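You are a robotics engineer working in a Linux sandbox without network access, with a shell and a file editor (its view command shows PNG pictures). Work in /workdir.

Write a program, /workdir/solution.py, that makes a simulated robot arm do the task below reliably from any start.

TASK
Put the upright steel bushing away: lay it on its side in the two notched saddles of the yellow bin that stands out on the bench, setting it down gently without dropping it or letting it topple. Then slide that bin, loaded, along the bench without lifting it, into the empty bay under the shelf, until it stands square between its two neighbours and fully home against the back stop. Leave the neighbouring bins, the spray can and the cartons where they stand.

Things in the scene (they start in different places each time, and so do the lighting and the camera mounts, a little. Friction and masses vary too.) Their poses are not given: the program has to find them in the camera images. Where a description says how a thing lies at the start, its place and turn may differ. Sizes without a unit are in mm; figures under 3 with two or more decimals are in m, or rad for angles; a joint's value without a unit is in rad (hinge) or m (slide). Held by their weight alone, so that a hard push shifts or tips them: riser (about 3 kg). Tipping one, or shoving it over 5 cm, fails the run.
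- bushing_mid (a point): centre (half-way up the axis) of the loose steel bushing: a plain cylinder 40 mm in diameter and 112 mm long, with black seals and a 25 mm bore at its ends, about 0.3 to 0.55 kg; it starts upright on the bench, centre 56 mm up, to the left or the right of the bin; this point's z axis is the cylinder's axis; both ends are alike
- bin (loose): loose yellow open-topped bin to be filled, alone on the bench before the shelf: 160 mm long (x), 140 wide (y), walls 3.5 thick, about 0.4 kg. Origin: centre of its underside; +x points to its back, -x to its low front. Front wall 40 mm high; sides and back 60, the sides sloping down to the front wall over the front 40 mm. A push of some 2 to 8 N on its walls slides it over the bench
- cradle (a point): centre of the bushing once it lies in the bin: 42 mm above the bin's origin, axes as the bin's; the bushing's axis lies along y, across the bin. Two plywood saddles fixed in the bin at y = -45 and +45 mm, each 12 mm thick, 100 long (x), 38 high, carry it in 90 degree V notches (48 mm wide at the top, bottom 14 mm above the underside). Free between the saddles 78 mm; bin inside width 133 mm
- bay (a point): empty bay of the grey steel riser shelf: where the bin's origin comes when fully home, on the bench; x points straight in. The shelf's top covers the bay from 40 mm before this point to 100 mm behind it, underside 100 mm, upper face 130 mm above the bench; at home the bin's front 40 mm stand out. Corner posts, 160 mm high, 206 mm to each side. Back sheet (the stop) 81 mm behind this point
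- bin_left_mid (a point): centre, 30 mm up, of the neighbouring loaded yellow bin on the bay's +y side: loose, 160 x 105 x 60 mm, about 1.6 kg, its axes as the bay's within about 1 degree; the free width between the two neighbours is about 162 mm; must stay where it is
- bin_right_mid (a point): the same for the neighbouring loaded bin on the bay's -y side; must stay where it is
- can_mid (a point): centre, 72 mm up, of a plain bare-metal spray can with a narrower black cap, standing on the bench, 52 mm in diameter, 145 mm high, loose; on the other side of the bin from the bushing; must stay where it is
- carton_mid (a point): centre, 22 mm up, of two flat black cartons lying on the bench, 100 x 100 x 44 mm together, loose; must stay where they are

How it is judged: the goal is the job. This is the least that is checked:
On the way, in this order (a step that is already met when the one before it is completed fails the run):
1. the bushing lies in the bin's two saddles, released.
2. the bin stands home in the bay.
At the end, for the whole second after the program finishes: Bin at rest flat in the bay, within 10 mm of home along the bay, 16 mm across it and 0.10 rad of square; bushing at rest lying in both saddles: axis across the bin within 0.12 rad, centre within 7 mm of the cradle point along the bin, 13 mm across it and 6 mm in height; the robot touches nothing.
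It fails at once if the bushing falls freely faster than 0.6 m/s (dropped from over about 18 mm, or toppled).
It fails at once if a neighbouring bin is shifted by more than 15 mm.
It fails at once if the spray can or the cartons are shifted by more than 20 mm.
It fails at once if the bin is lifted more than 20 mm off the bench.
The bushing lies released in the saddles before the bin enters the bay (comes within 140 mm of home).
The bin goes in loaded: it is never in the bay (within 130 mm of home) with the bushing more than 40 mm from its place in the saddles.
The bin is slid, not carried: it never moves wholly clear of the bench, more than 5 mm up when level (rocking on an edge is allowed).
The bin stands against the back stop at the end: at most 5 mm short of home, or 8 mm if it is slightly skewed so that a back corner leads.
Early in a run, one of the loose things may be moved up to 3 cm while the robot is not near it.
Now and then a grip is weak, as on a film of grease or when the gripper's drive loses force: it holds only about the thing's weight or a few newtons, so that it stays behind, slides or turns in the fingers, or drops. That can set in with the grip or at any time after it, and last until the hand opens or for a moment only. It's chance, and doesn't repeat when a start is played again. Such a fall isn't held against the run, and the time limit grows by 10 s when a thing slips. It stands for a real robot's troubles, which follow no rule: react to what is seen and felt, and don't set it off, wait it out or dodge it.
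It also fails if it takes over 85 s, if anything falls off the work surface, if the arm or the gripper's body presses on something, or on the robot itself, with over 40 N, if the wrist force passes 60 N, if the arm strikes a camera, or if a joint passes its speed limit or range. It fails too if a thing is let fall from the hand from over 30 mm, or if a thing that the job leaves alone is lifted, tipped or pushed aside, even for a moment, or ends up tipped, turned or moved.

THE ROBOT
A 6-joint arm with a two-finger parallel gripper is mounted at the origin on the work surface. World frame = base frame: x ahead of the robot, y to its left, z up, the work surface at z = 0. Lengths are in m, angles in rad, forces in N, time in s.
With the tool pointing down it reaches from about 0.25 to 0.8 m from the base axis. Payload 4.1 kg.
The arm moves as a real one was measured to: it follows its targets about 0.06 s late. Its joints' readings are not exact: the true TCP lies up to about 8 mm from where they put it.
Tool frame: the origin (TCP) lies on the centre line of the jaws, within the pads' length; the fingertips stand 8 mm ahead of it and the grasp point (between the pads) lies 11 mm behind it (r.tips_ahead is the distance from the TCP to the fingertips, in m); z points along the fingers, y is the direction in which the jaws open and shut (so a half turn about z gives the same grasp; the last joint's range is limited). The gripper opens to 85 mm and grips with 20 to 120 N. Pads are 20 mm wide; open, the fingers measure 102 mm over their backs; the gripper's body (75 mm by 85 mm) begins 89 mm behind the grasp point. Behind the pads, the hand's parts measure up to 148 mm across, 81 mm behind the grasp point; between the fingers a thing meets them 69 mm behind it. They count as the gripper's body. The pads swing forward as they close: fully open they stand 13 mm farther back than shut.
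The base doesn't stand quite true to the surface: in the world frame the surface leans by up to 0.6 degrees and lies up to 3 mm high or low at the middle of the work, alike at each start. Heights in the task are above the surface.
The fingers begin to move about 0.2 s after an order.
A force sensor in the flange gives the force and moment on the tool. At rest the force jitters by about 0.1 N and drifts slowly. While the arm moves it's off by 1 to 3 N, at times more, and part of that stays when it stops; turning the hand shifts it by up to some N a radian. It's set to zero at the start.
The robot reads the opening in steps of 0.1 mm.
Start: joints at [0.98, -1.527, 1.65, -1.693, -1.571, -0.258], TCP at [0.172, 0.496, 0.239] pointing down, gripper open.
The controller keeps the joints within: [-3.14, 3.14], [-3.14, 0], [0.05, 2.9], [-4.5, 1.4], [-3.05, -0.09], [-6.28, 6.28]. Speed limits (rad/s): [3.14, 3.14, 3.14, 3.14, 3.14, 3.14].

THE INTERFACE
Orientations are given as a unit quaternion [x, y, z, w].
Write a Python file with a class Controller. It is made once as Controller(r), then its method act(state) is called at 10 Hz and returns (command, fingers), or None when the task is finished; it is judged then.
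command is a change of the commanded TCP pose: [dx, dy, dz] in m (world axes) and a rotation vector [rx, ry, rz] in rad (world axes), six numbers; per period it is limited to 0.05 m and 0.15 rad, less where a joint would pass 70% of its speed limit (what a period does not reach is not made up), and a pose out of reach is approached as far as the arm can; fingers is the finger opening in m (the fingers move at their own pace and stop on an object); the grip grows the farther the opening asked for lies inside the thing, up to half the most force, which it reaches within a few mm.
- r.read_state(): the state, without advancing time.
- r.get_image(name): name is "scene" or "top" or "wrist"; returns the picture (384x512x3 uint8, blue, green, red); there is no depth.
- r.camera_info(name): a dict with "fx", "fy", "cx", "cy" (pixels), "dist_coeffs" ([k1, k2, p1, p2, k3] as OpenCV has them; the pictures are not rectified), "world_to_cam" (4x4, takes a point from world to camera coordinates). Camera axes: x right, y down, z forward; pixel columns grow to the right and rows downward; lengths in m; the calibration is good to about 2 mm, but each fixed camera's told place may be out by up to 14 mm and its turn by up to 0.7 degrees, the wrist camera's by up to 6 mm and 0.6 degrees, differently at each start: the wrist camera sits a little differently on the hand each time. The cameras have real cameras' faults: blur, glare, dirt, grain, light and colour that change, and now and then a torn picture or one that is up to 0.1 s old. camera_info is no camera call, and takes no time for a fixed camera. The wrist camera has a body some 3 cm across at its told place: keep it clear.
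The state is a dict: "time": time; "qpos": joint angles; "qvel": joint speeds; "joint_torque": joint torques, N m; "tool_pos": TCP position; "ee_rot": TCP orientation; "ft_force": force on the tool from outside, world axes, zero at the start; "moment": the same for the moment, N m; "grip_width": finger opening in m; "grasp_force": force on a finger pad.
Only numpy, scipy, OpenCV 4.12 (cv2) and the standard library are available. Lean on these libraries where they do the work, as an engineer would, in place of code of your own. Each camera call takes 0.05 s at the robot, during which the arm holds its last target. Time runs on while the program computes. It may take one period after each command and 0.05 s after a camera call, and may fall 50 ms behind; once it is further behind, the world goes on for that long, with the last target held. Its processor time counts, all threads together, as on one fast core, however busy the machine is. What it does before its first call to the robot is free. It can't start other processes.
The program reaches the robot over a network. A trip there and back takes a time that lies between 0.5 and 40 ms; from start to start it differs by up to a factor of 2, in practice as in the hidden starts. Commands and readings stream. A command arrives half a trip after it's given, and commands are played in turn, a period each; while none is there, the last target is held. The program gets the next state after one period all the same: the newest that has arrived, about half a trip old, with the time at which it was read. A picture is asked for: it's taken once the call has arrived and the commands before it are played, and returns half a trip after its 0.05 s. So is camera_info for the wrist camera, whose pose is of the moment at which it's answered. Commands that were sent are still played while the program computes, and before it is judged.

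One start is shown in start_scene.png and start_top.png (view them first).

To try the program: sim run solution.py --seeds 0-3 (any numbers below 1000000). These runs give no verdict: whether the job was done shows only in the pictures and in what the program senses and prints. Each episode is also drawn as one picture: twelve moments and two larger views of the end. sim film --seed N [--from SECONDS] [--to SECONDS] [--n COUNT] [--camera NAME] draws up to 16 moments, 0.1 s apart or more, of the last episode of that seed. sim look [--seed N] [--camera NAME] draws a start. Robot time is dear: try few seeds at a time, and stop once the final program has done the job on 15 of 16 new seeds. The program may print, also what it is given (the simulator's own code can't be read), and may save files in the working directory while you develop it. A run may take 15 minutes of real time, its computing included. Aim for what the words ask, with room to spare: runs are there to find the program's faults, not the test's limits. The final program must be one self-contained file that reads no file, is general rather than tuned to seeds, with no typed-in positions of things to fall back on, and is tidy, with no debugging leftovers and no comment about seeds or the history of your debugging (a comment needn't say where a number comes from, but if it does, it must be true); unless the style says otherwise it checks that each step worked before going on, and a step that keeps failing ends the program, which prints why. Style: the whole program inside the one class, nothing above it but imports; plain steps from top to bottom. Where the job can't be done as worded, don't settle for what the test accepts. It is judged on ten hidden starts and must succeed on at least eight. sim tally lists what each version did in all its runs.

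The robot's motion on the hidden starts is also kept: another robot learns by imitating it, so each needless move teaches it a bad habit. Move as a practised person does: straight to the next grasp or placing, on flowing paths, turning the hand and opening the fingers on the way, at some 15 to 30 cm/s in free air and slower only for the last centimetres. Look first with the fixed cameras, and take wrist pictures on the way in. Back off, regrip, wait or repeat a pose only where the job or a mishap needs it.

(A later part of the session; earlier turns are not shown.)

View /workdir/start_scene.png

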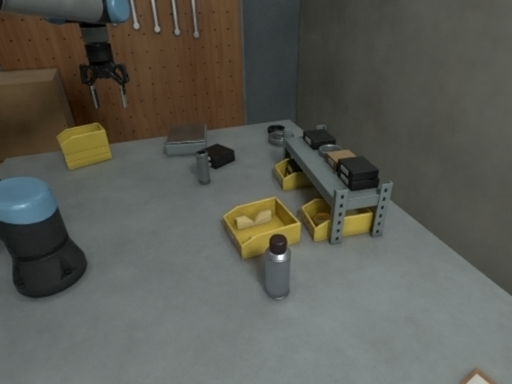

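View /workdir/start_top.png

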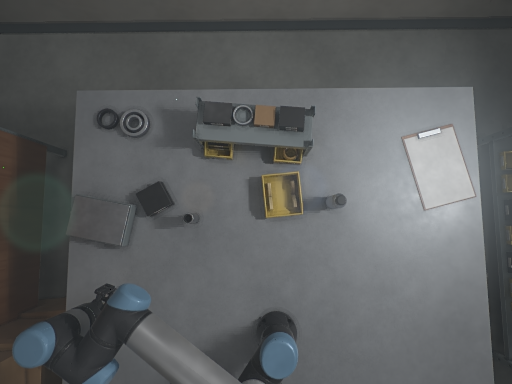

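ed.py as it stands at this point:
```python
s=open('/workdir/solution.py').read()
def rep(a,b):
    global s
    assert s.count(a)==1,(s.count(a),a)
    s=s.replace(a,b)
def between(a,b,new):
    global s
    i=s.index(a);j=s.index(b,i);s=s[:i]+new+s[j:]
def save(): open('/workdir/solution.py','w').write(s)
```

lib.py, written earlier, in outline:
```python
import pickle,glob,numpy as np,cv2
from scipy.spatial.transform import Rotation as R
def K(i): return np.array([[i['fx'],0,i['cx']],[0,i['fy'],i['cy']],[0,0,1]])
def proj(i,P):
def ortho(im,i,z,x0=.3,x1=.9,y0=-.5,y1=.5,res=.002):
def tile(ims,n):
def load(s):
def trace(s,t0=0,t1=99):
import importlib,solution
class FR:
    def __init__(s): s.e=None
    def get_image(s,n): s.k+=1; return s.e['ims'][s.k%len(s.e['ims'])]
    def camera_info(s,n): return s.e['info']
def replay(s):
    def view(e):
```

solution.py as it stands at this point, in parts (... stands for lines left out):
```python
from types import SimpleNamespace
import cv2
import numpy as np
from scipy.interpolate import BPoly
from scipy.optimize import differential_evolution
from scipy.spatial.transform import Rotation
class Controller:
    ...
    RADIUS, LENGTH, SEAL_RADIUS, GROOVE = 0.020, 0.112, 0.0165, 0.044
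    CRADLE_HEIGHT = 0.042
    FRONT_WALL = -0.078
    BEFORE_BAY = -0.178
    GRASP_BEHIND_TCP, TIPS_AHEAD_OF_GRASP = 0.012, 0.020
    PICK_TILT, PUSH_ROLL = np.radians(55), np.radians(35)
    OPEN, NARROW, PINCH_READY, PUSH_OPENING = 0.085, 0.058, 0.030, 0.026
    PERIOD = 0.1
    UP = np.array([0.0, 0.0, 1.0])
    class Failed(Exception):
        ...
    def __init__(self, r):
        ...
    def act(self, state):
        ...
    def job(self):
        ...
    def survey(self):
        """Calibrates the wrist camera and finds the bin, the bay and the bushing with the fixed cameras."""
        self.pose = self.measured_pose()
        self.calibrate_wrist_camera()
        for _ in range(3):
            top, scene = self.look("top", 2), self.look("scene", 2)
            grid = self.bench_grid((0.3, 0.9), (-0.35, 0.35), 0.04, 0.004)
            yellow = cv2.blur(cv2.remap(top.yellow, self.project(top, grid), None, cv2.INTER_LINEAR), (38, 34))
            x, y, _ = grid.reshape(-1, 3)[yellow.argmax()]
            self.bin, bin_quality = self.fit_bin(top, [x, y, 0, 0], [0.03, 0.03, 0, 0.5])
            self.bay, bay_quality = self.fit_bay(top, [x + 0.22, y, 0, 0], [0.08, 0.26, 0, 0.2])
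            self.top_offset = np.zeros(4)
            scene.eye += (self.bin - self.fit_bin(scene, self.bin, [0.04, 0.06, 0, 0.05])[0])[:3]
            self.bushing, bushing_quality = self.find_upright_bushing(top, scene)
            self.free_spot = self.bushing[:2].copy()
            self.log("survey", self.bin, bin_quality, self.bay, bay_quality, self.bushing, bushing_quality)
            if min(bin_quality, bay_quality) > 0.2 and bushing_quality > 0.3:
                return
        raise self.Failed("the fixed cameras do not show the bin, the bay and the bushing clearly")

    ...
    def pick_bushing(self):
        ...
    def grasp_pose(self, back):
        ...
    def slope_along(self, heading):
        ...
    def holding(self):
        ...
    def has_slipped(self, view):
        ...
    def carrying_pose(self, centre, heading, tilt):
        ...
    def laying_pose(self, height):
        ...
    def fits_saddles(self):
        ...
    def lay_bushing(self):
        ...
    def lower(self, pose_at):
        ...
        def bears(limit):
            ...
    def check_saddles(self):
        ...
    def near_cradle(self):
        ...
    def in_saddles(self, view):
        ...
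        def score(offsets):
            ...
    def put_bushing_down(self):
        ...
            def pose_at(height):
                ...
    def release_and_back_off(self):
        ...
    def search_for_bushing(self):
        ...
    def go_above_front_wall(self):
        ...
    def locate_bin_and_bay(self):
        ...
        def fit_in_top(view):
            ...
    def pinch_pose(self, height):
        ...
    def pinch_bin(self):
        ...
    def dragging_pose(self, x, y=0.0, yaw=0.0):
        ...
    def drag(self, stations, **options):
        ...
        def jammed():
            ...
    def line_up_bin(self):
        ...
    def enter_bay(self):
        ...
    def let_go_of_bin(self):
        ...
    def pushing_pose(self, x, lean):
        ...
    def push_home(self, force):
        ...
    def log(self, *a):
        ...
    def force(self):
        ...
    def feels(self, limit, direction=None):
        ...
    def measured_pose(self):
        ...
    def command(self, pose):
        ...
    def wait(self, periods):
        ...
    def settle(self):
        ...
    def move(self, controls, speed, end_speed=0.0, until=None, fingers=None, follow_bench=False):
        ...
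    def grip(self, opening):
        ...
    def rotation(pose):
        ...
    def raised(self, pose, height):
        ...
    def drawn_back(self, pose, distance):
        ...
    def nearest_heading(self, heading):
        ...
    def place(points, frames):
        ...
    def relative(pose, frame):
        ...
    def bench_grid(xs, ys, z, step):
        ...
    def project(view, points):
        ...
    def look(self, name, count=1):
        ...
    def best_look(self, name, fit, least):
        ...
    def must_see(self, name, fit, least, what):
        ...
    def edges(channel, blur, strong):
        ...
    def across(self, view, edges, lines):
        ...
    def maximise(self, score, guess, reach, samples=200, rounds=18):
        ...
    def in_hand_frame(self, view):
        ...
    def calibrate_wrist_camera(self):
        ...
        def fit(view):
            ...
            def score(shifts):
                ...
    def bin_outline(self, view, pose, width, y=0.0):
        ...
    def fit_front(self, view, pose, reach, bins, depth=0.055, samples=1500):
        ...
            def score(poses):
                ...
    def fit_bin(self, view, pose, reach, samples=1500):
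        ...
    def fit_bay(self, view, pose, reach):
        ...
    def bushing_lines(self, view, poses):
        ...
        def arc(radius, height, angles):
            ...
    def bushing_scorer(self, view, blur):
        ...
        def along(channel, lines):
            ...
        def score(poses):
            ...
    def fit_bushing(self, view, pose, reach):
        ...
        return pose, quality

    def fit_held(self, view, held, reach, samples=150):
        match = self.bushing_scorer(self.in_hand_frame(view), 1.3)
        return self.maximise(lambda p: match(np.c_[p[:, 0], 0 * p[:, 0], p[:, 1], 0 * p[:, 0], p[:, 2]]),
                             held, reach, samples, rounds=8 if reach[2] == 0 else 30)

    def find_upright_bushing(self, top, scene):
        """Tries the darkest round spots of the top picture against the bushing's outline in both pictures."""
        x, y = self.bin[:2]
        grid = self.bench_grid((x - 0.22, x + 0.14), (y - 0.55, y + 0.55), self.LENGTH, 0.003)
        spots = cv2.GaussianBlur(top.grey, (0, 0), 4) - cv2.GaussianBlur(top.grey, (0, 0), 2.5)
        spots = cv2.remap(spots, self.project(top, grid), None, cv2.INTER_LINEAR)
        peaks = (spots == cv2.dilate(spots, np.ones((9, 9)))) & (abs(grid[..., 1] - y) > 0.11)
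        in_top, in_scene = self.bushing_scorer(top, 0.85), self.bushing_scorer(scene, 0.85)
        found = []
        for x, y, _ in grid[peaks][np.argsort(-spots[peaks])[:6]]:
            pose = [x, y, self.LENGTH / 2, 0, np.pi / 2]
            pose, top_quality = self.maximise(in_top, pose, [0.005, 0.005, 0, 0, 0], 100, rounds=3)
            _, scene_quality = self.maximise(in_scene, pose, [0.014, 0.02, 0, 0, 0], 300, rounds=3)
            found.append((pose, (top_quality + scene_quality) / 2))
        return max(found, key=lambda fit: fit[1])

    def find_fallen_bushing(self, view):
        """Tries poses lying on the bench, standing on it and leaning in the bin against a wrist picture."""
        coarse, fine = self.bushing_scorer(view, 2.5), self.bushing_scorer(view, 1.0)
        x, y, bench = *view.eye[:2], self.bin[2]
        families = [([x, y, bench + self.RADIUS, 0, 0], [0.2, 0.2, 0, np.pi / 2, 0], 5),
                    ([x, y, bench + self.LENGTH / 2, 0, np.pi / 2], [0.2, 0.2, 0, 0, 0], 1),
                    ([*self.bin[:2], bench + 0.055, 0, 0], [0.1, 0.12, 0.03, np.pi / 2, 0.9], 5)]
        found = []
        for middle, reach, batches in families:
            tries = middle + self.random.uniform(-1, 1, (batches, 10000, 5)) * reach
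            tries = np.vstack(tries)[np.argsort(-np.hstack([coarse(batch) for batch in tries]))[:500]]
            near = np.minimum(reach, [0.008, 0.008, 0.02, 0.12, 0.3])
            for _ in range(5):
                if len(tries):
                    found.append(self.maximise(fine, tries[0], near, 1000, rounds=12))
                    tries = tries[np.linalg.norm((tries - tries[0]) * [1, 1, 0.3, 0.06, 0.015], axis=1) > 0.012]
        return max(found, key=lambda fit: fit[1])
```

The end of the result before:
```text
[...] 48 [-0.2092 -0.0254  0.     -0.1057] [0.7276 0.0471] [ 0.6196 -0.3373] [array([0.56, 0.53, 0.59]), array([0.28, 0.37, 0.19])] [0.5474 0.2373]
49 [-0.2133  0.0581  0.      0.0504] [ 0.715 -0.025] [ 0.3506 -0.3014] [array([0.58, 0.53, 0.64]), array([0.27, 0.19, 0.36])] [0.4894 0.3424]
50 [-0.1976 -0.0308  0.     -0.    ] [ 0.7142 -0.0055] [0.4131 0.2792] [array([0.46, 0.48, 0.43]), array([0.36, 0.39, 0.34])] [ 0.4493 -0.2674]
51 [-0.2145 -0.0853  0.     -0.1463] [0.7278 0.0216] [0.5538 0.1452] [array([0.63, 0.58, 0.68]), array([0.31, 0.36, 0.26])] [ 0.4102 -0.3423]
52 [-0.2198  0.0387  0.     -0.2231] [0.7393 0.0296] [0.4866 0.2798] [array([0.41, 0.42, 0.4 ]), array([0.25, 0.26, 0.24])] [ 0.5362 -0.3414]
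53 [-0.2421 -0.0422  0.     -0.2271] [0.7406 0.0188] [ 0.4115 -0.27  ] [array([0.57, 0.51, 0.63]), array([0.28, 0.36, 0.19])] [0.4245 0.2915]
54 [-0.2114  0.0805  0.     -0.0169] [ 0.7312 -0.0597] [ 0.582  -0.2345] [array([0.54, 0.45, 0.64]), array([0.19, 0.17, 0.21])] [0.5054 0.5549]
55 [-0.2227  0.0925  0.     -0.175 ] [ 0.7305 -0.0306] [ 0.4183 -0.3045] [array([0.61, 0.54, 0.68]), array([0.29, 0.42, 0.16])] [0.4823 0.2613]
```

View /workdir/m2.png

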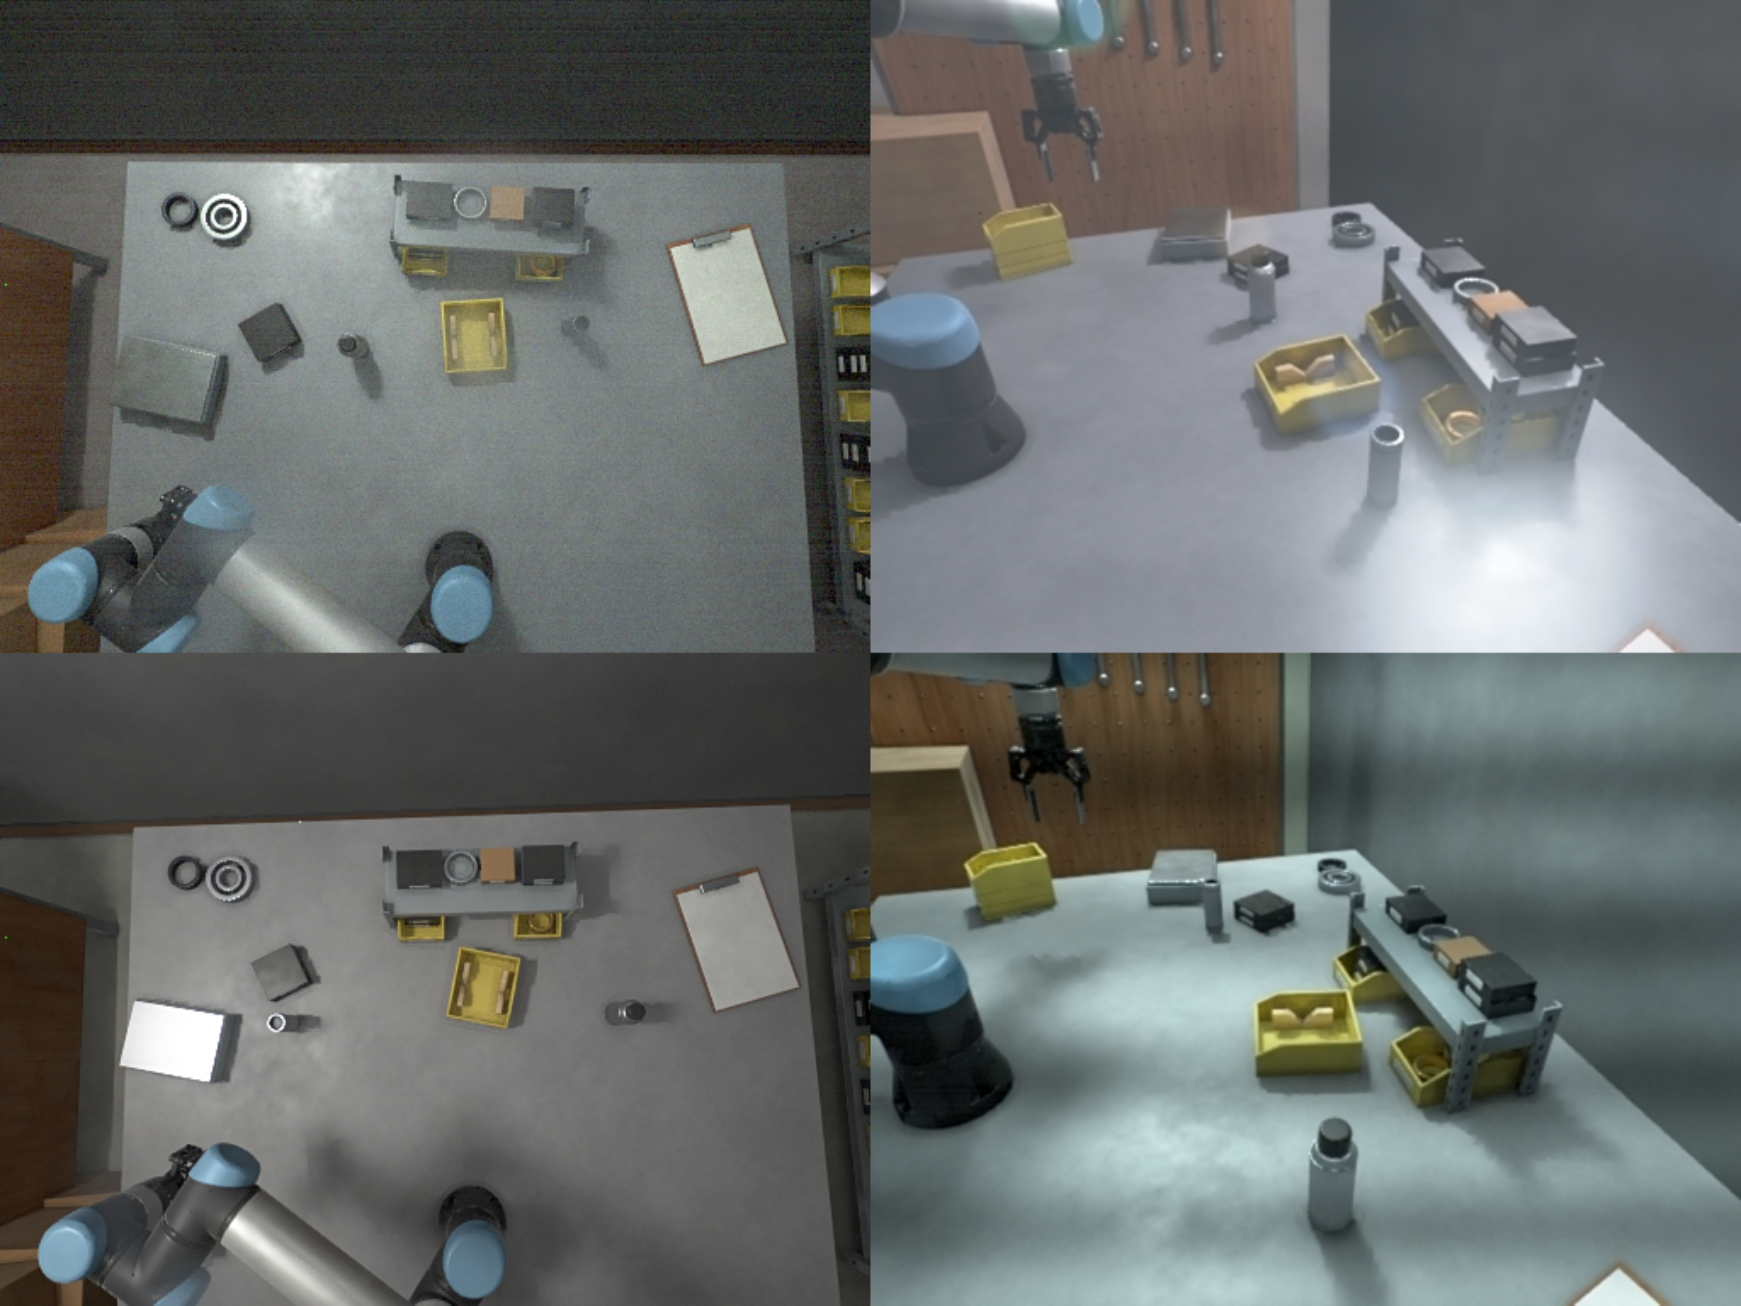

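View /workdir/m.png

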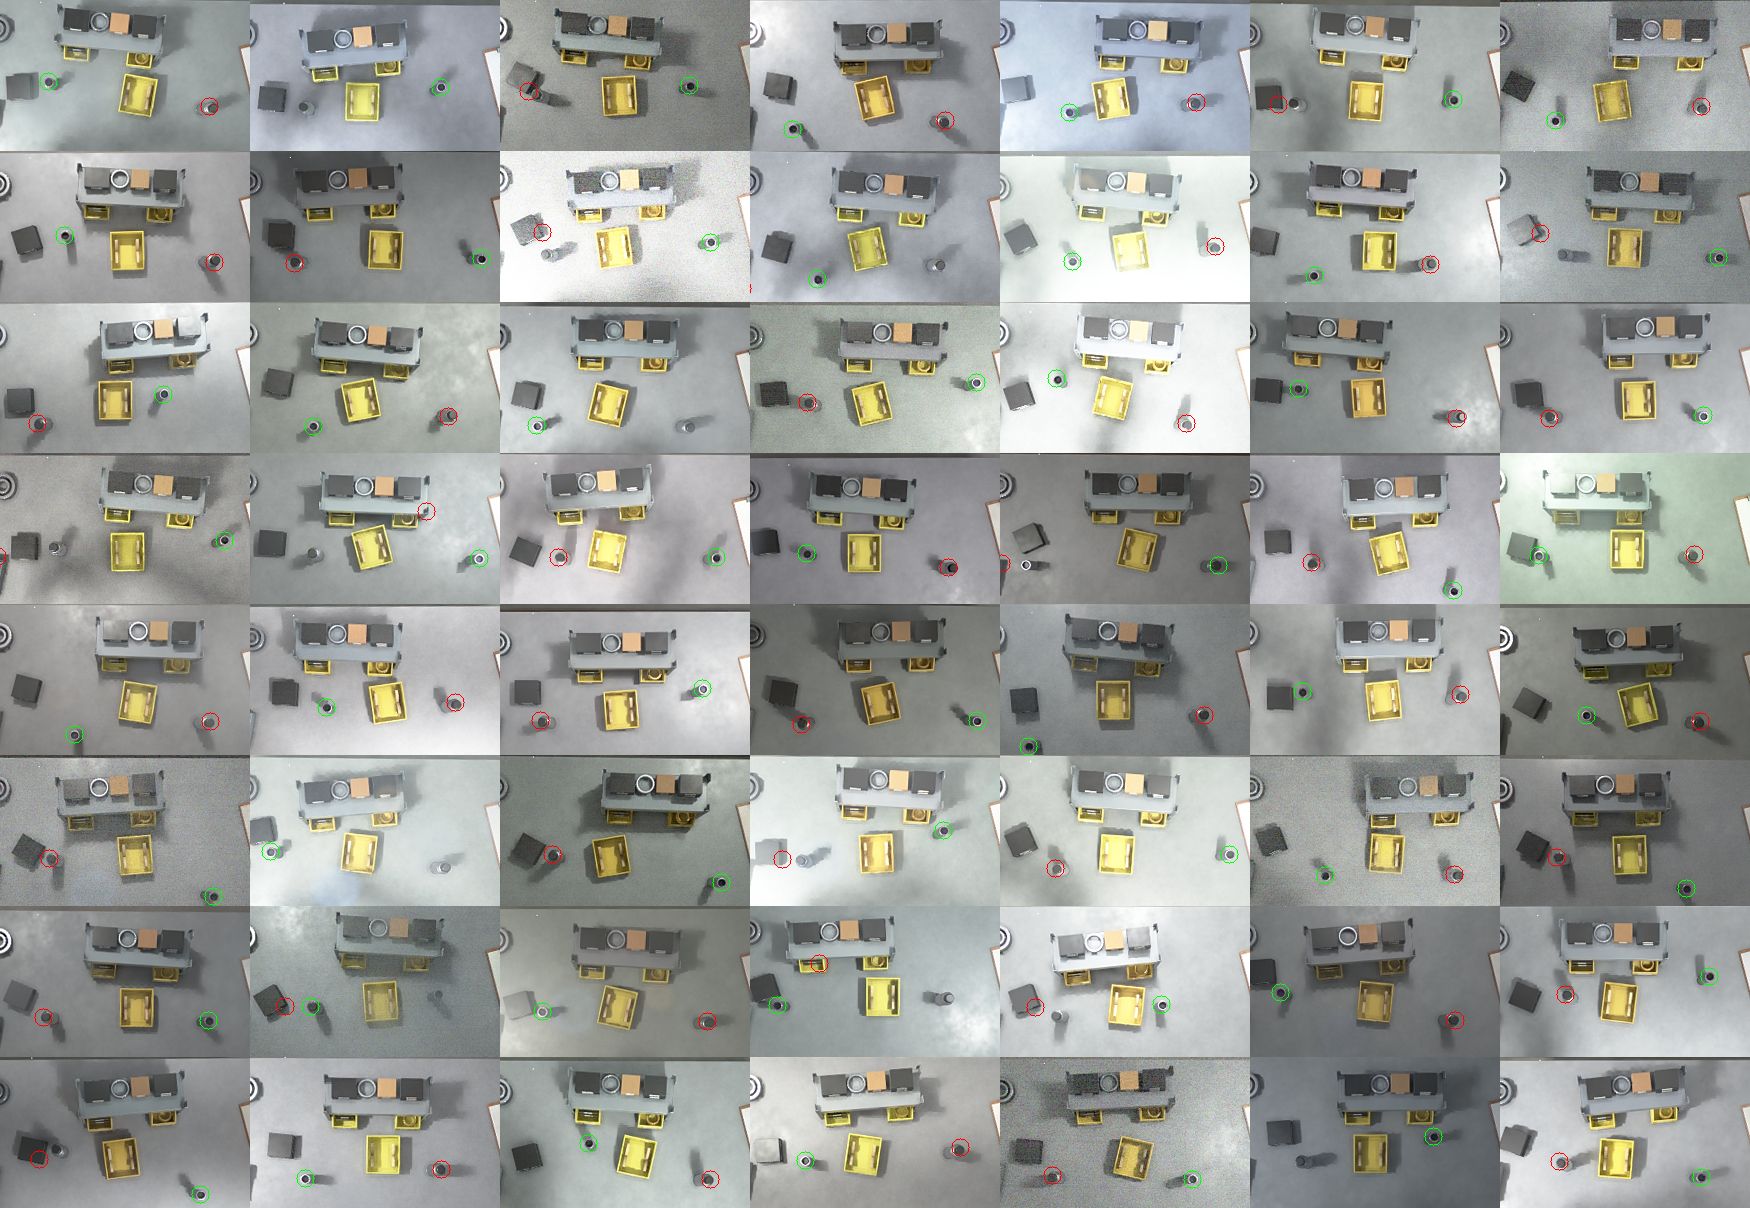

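```bash
cd /workdir; python3 - <<'E'
from ed import *
between("    def find_upright_bushing","    def find_fallen_bushing",'''    def find_upright_bushing(self, top, scene):
        """The best match of the standing bushing's outline in both fixed pictures, on each side of the bin."""
        x, y = self.bin[:2]
        in_top, in_scene = self.bushing_scorer(top, 0.9), self.bushing_scorer(scene, 0.9)
        found = []
        for ys in ((y - 0.53, y - 0.12), (y + 0.12, y + 0.53)):
            grid = self.bench_grid((x - 0.23, x + 0.14), ys, self.LENGTH / 2, 0.004)
            poses = np.pad(grid.reshape(-1, 3), ((0, 0), (0, 2))) + [0, 0, 0, 0, np.pi / 2]
            top_map, scene_map = (score(poses).reshape(grid.shape[:2]) for score in (in_top, in_scene))
            both = top_map + cv2.dilate(scene_map, np.ones((7, 11)))
            peaks = np.flatnonzero(both == cv2.dilate(both, np.ones((9, 9))))
            fits = []
            for pose in poses[peaks[np.argsort(-both.flat[peaks])[:3]]]:
                pose, top_quality = self.maximise(in_top, pose, [0.004, 0.004, 0, 0, 0], 100, rounds=2)
                _, scene_quality = self.maximise(in_scene, pose, [0.014, 0.022, 0, 0, 0], 400, rounds=3)
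                fits.append((pose, (top_quality + scene_quality) / 2))
            found.append(max(fits, key=lambda fit: fit[1]))
        return sorted(found, key=lambda fit: -fit[1])

''')
rep("self.bushing, bushing_quality = self.find_upright_bushing(top, scene)","(self.bushing, bushing_quality), (self.second_choice, _) = self.find_upright_bushing(top, scene)")
save()
E
cat > t8.py <<'E'
from lib import *
import time
cv2.setNumThreads(1)
class GR:
    def __init__(s,g): s.g=g;s.k=0
    def get_image(s,n): s.k+=1;return s.g[n][s.k%len(s.g[n])]
    def camera_info(s,n): return s.g[n+'_i']
class C(solution.Controller):
    def find_upright_bushing(s,*a): s.found=super().find_upright_bushing(*a);return s.found
    def log(s,*a):
        if a[0]=='mount': s.m=a
ims=[]
for k,g in enumerate(G):
    c=C(GR(g));c.state=g['state'];t=time.process_time()
    try:c.survey()
    except c.Failed: print('FAILED')
    F=c.found;print(k,F[0][0][:2],'%.2f %.2f'%(F[0][1],F[1][1]),'%.2f'%(time.process_time()-t),c.m[1]*1e3,'%.2f'%c.m[2])
    ims.append(ortho(g["top"][0],g["top_i"],.112,res=.004));[cv2.circle(ims[-1],(int((.5-f[0][1])/.004),int((.9-f[0][0])/.004)),9,col,1) for f,col in zip(F,((0,255,0),(0,0,255)))]
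cv2.imwrite('m.png',tile(ims,7))
E
python3 t8.py
```

View /workdir/m.png

```text
0 [0.5739 0.3071] 0.50 0.29 0.62 [ 5.0326 -1.3796  0.1523] 0.60
1 [ 0.5518 -0.2629] 0.54 0.28 0.58 [ 4.4807  4.4477 -0.1054] 0.76
2 [ 0.5571 -0.2585] 0.55 0.35 0.57 [ 6.8954 -0.7738 -2.4156] 0.44
3 [0.3838 0.33  ] 0.48 0.39 0.57 [1.505  0.7024 1.6421] 0.58
4 [0.4519 0.2227] 0.55 0.39 0.59 [-2.102  -1.2593 -4.6797] 0.58
5 [ 0.5005 -0.3133] 0.59 0.29 0.62 [ 0.1992  0.2939 -4.9539] 0.73
6 [0.4192 0.2795] 0.48 0.28 0.58 [ 2.1218 -1.4749  3.3873] 0.74
7 [0.5612 0.2401] 0.52 0.32 0.56 [2.1409 2.1728 1.0774] 0.68
8 [ 0.4706 -0.4259] 0.62 0.25 0.57 [3.6112 2.4884 0.6065] 0.67
9 [ 0.5355 -0.3425] 0.62 0.29 0.52 [ 1.7096 -2.2978 -0.0096] 0.58
10 [0.3865 0.2296] 0.52 0.25 0.52 [ 5.4541  4.2909 -4.4262] 0.74
11 [0.4597 0.2097] 0.47 0.28 0.53 [ 6.4268 -1.5321 -1.8354] 0.68
12 [0.4028 0.2432] 0.57 0.33 0.49 [0.1167 1.2509 3.0586] 0.70
13 [ 0.4743 -0.3759] 0.61 0.33 0.50 [ 1.7907 -2.6783  2.0653] 0.63
14 [ 0.532  -0.1552] 0.60 0.27 0.56 [ 4.2989 -0.6052  0.398 ] 0.70
15 [0.4033 0.2452] 0.52 0.31 0.54 [1.3992 6.2576 3.1305] 0.73
16 [0.4056 0.3523] 0.53 0.31 0.54 [-1.5053  1.2472  2.7353] 0.62
17 [ 0.5789 -0.4046] 0.60 0.24 0.53 [5.4246 1.3762 2.2406] 0.73
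18 [0.5925 0.2734] 0.54 0.26 0.53 [ 5.5814 -0.4935  3.6054] 0.70
19 [0.5528 0.3081] 0.48 0.28 0.53 [ 3.1768  3.8279 -1.5965] 0.71
20 [ 0.4458 -0.3139] 0.56 0.31 0.53 [ 4.2489 -0.1122  0.8816] 0.76
21 [ 0.5512 -0.3972] 0.58 0.30 0.49 [ 5.921   1.0058 -0.5284] 0.74
22 [ 0.477  -0.4151] 0.51 0.30 0.53 [-0.8995  1.2428 -6.401 ] 0.69
23 [ 0.4799 -0.3639] 0.51 0.28 0.50 [ 4.3951 -2.3262 -0.9806] 0.73
24 [0.4963 0.2734] 0.50 0.32 0.56 [4.6676 1.9439 1.0858] 0.77
25 [0.4546 0.3963] 0.44 0.39 0.54 [1.5106 0.0921 0.419 ] 0.66
26 [ 0.3489 -0.3154] 0.50 0.29 0.53 [ 1.2664 -1.072  -3.3755] 0.76
27 [0.4897 0.3463] 0.44 0.34 0.53 [ 0.2308 -4.4906  0.1804] 0.63
28 [0.3775 0.2027] 0.56 0.27 0.52 [ 6.1986  1.3074 -4.6267] 0.71
29 [0.4845 0.1925] 0.60 0.32 0.52 [ 0.1526 -5.0723 -0.1935] 0.68
30 [ 0.5605 -0.3113] 0.57 0.28 0.52 [4.875  0.6147 2.1717] 0.73
31 [ 0.4342 -0.4088] 0.63 0.27 0.52 [ 3.2043 -0.6741 -0.1027] 0.77
32 [0.3302 0.3853] 0.47 0.35 0.51 [ 0.1146 -2.8559  1.6389] 0.60
33 [0.5496 0.2921] 0.48 0.27 0.53 [-3.6122 -0.3055 -0.0922] 0.70
34 [0.4531 0.1529] 0.48 0.38 0.54 [ 3.7008  1.1079 -3.6327] 0.45
35 [ 0.3341 -0.3535] 0.61 0.29 0.54 [-1.046   1.0784 -7.8857] 0.71
36 [0.513  0.4195] 0.53 0.31 0.53 [-3.5308  3.8164 -2.3377] 0.66
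37 [ 0.3894 -0.3844] 0.56 0.23 0.51 [-0.7996  0.4771 -5.5368] 0.70
38 [ 0.5984 -0.2738] 0.58 0.28 0.53 [ 1.407   2.4912 -3.7471] 0.54
39 [ 0.5035 -0.4187] 0.56 0.21 0.51 [ 7.9823 -0.8786  2.2839] 0.70
40 [0.4175 0.1976] 0.57 0.31 0.52 [ 0.6438  3.6042 -2.6243] 0.59
41 [ 0.3663 -0.2467] 0.55 0.29 0.52 [-1.7474 -2.8041  1.5348] 0.61
42 [ 0.441  -0.3353] 0.53 0.29 0.53 [ 3.6215 -0.0111 -4.6728] 0.57
43 [ 0.5488 -0.2519] 0.36 0.28 0.54 [2.4638 1.4396 0.9177] 0.64
44 [0.4776 0.3305] 0.37 0.29 0.52 [ 1.7397 -1.5521 -1.1348] 0.66
45 [0.5027 0.3912] 0.50 0.26 0.56 [ 4.9366  0.0384 -3.0247] 0.75
46 [ 0.5038 -0.1479] 0.49 0.28 0.54 [ 2.7413  2.4655 -2.1491] 0.71
47 [0.5556 0.3785] 0.49 0.31 0.53 [ 3.3817  2.6209 -4.0339] 0.76
48 [ 0.6199 -0.3372] 0.57 0.28 0.48 [-2.3042 -2.6994 -0.4458] 0.61
49 [ 0.3505 -0.3015] 0.60 0.31 0.54 [ 4.4149  3.1293 -3.2159] 0.72
50 [0.4134 0.2794] 0.47 0.38 0.52 [ 4.6045 -4.7739 -2.1429] 0.55
51 [0.5541 0.1453] 0.65 0.32 0.54 [-1.0943  2.577  -2.2104] 0.72
52 [0.4863 0.2796] 0.42 0.26 0.54 [ 1.6295 -1.4394  0.8085] 0.61
53 [ 0.4118 -0.2698] 0.59 0.30 0.52 [-1.0749  4.9084 -4.0638] 0.70
54 [ 0.582  -0.2347] 0.56 0.33 0.55 [-1.6035  0.5166 -0.6151] 0.49
55 [ 0.4184 -0.3045] 0.63 0.31 0.54 [ 3.2745  2.3744 -7.287 ] 0.58
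```

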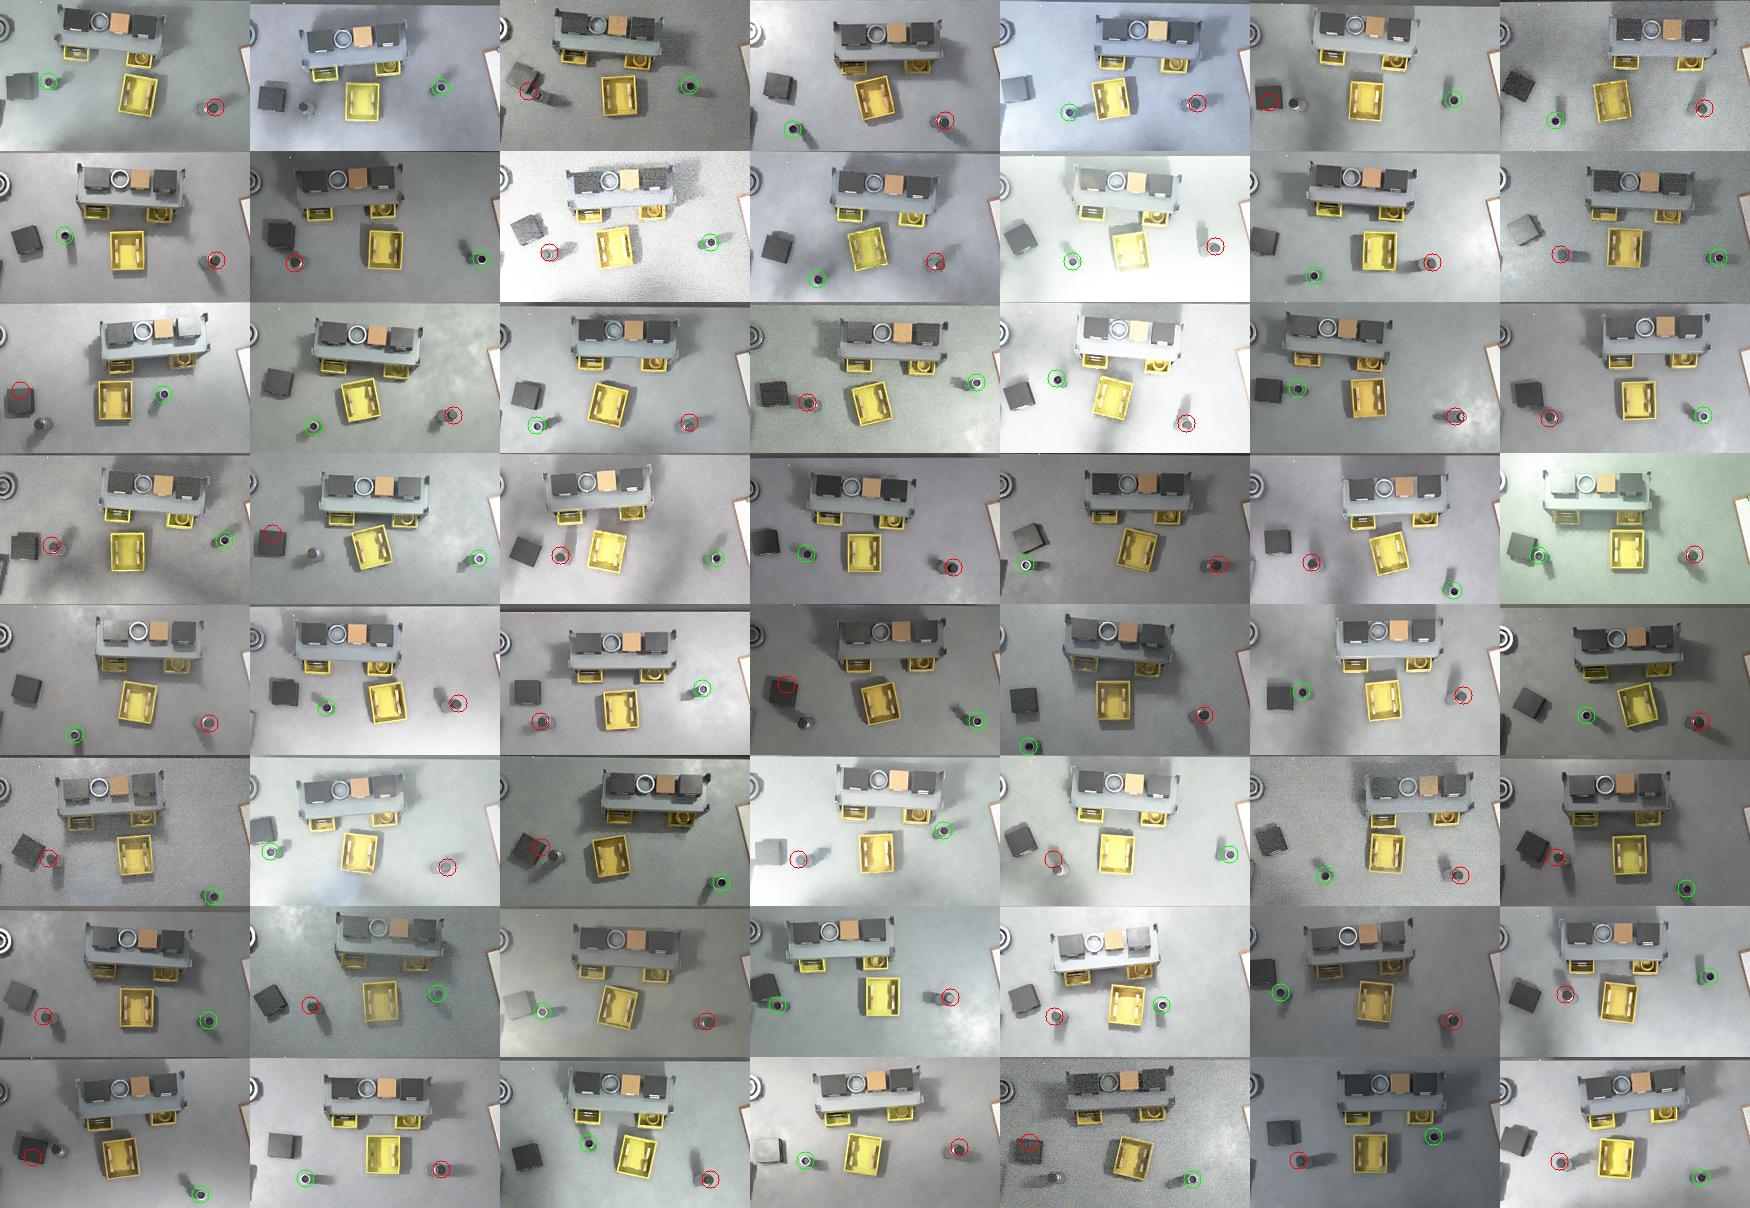

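```bash
cd /workdir; cat > t9.py <<'E'
exec(open('t8.py').read().split('ims=[]')[0])
ims=[]
for k,g in enumerate(G):
    c=C(GR(g));c.state=g['state'];c.survey()
    r=c.relative(c.bushing[:4],c.bay)
    if k in(0,19,25,27,33,36,44,45,47) or r[0]>-.16:
        print(k,r[:2]);b=c.bushing
        im=ortho(np.mean(g['top'],0).astype('u1'),g['top_i'],.044,b[0]-.15,b[0]+.15,b[1]-.15,b[1]+.15,.001)
        p=c.grasp_pose(0);T=c.rotation(p)
        for box in ([(0,-.051,.007),(0,.051,.007),(0,.074,-.08),(0,-.074,-.08)],):
            w=p[:3]+T.apply(box);cv2.polylines(im,[np.c_[150-(w[:,1]-b[1])*1e3,150-(w[:,0]-b[0])*1e3].astype('i4')],True,(0,0,255))
        cv2.putText(im,str(k),(5,20),0,.6,(0,255,0));ims.append(im)
cv2.imwrite('m.png',tile(ims,5))
E
python3 t9.py
```

View /workdir/m.png

```text
0 [-0.1974  0.22  ]
2 [-0.1483 -0.3475]
17 [-0.1223 -0.3408]
18 [-0.157   0.2722]
19 [-0.1935  0.1423]
21 [-0.132  -0.3047]
25 [-0.2711  0.4408]
27 [-0.2316  0.2284]
30 [-0.1237 -0.3247]
33 [-0.1767  0.3474]
36 [-0.1633  0.3392]
38 [-0.1239 -0.2305]
44 [-0.2427  0.3165]
45 [-0.226   0.2648]
47 [-0.1402  0.3269]
48 [-0.104  -0.3852]
54 [-0.1502 -0.1742]
Traceback (most recent call last):
  File "/workdir/t9.py", line 13, in <module>
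    cv2.imwrite('m.png',tile(ims,5))
                        ~~~~^^^^^^^
  File "/workdir/lib.py", line 17, in tile
    return np.vstack([np.hstack(ims[i:i+n]) for i in range(0,len(ims),n)])
                      ~~~~~~~~~^^^^^^^^^^^^
ValueError: all the input array dimensions except for the concatenation axis must match exactly, but along dimension 0, the array at index 0 has size 301 and the array at index 1 has size 300
```

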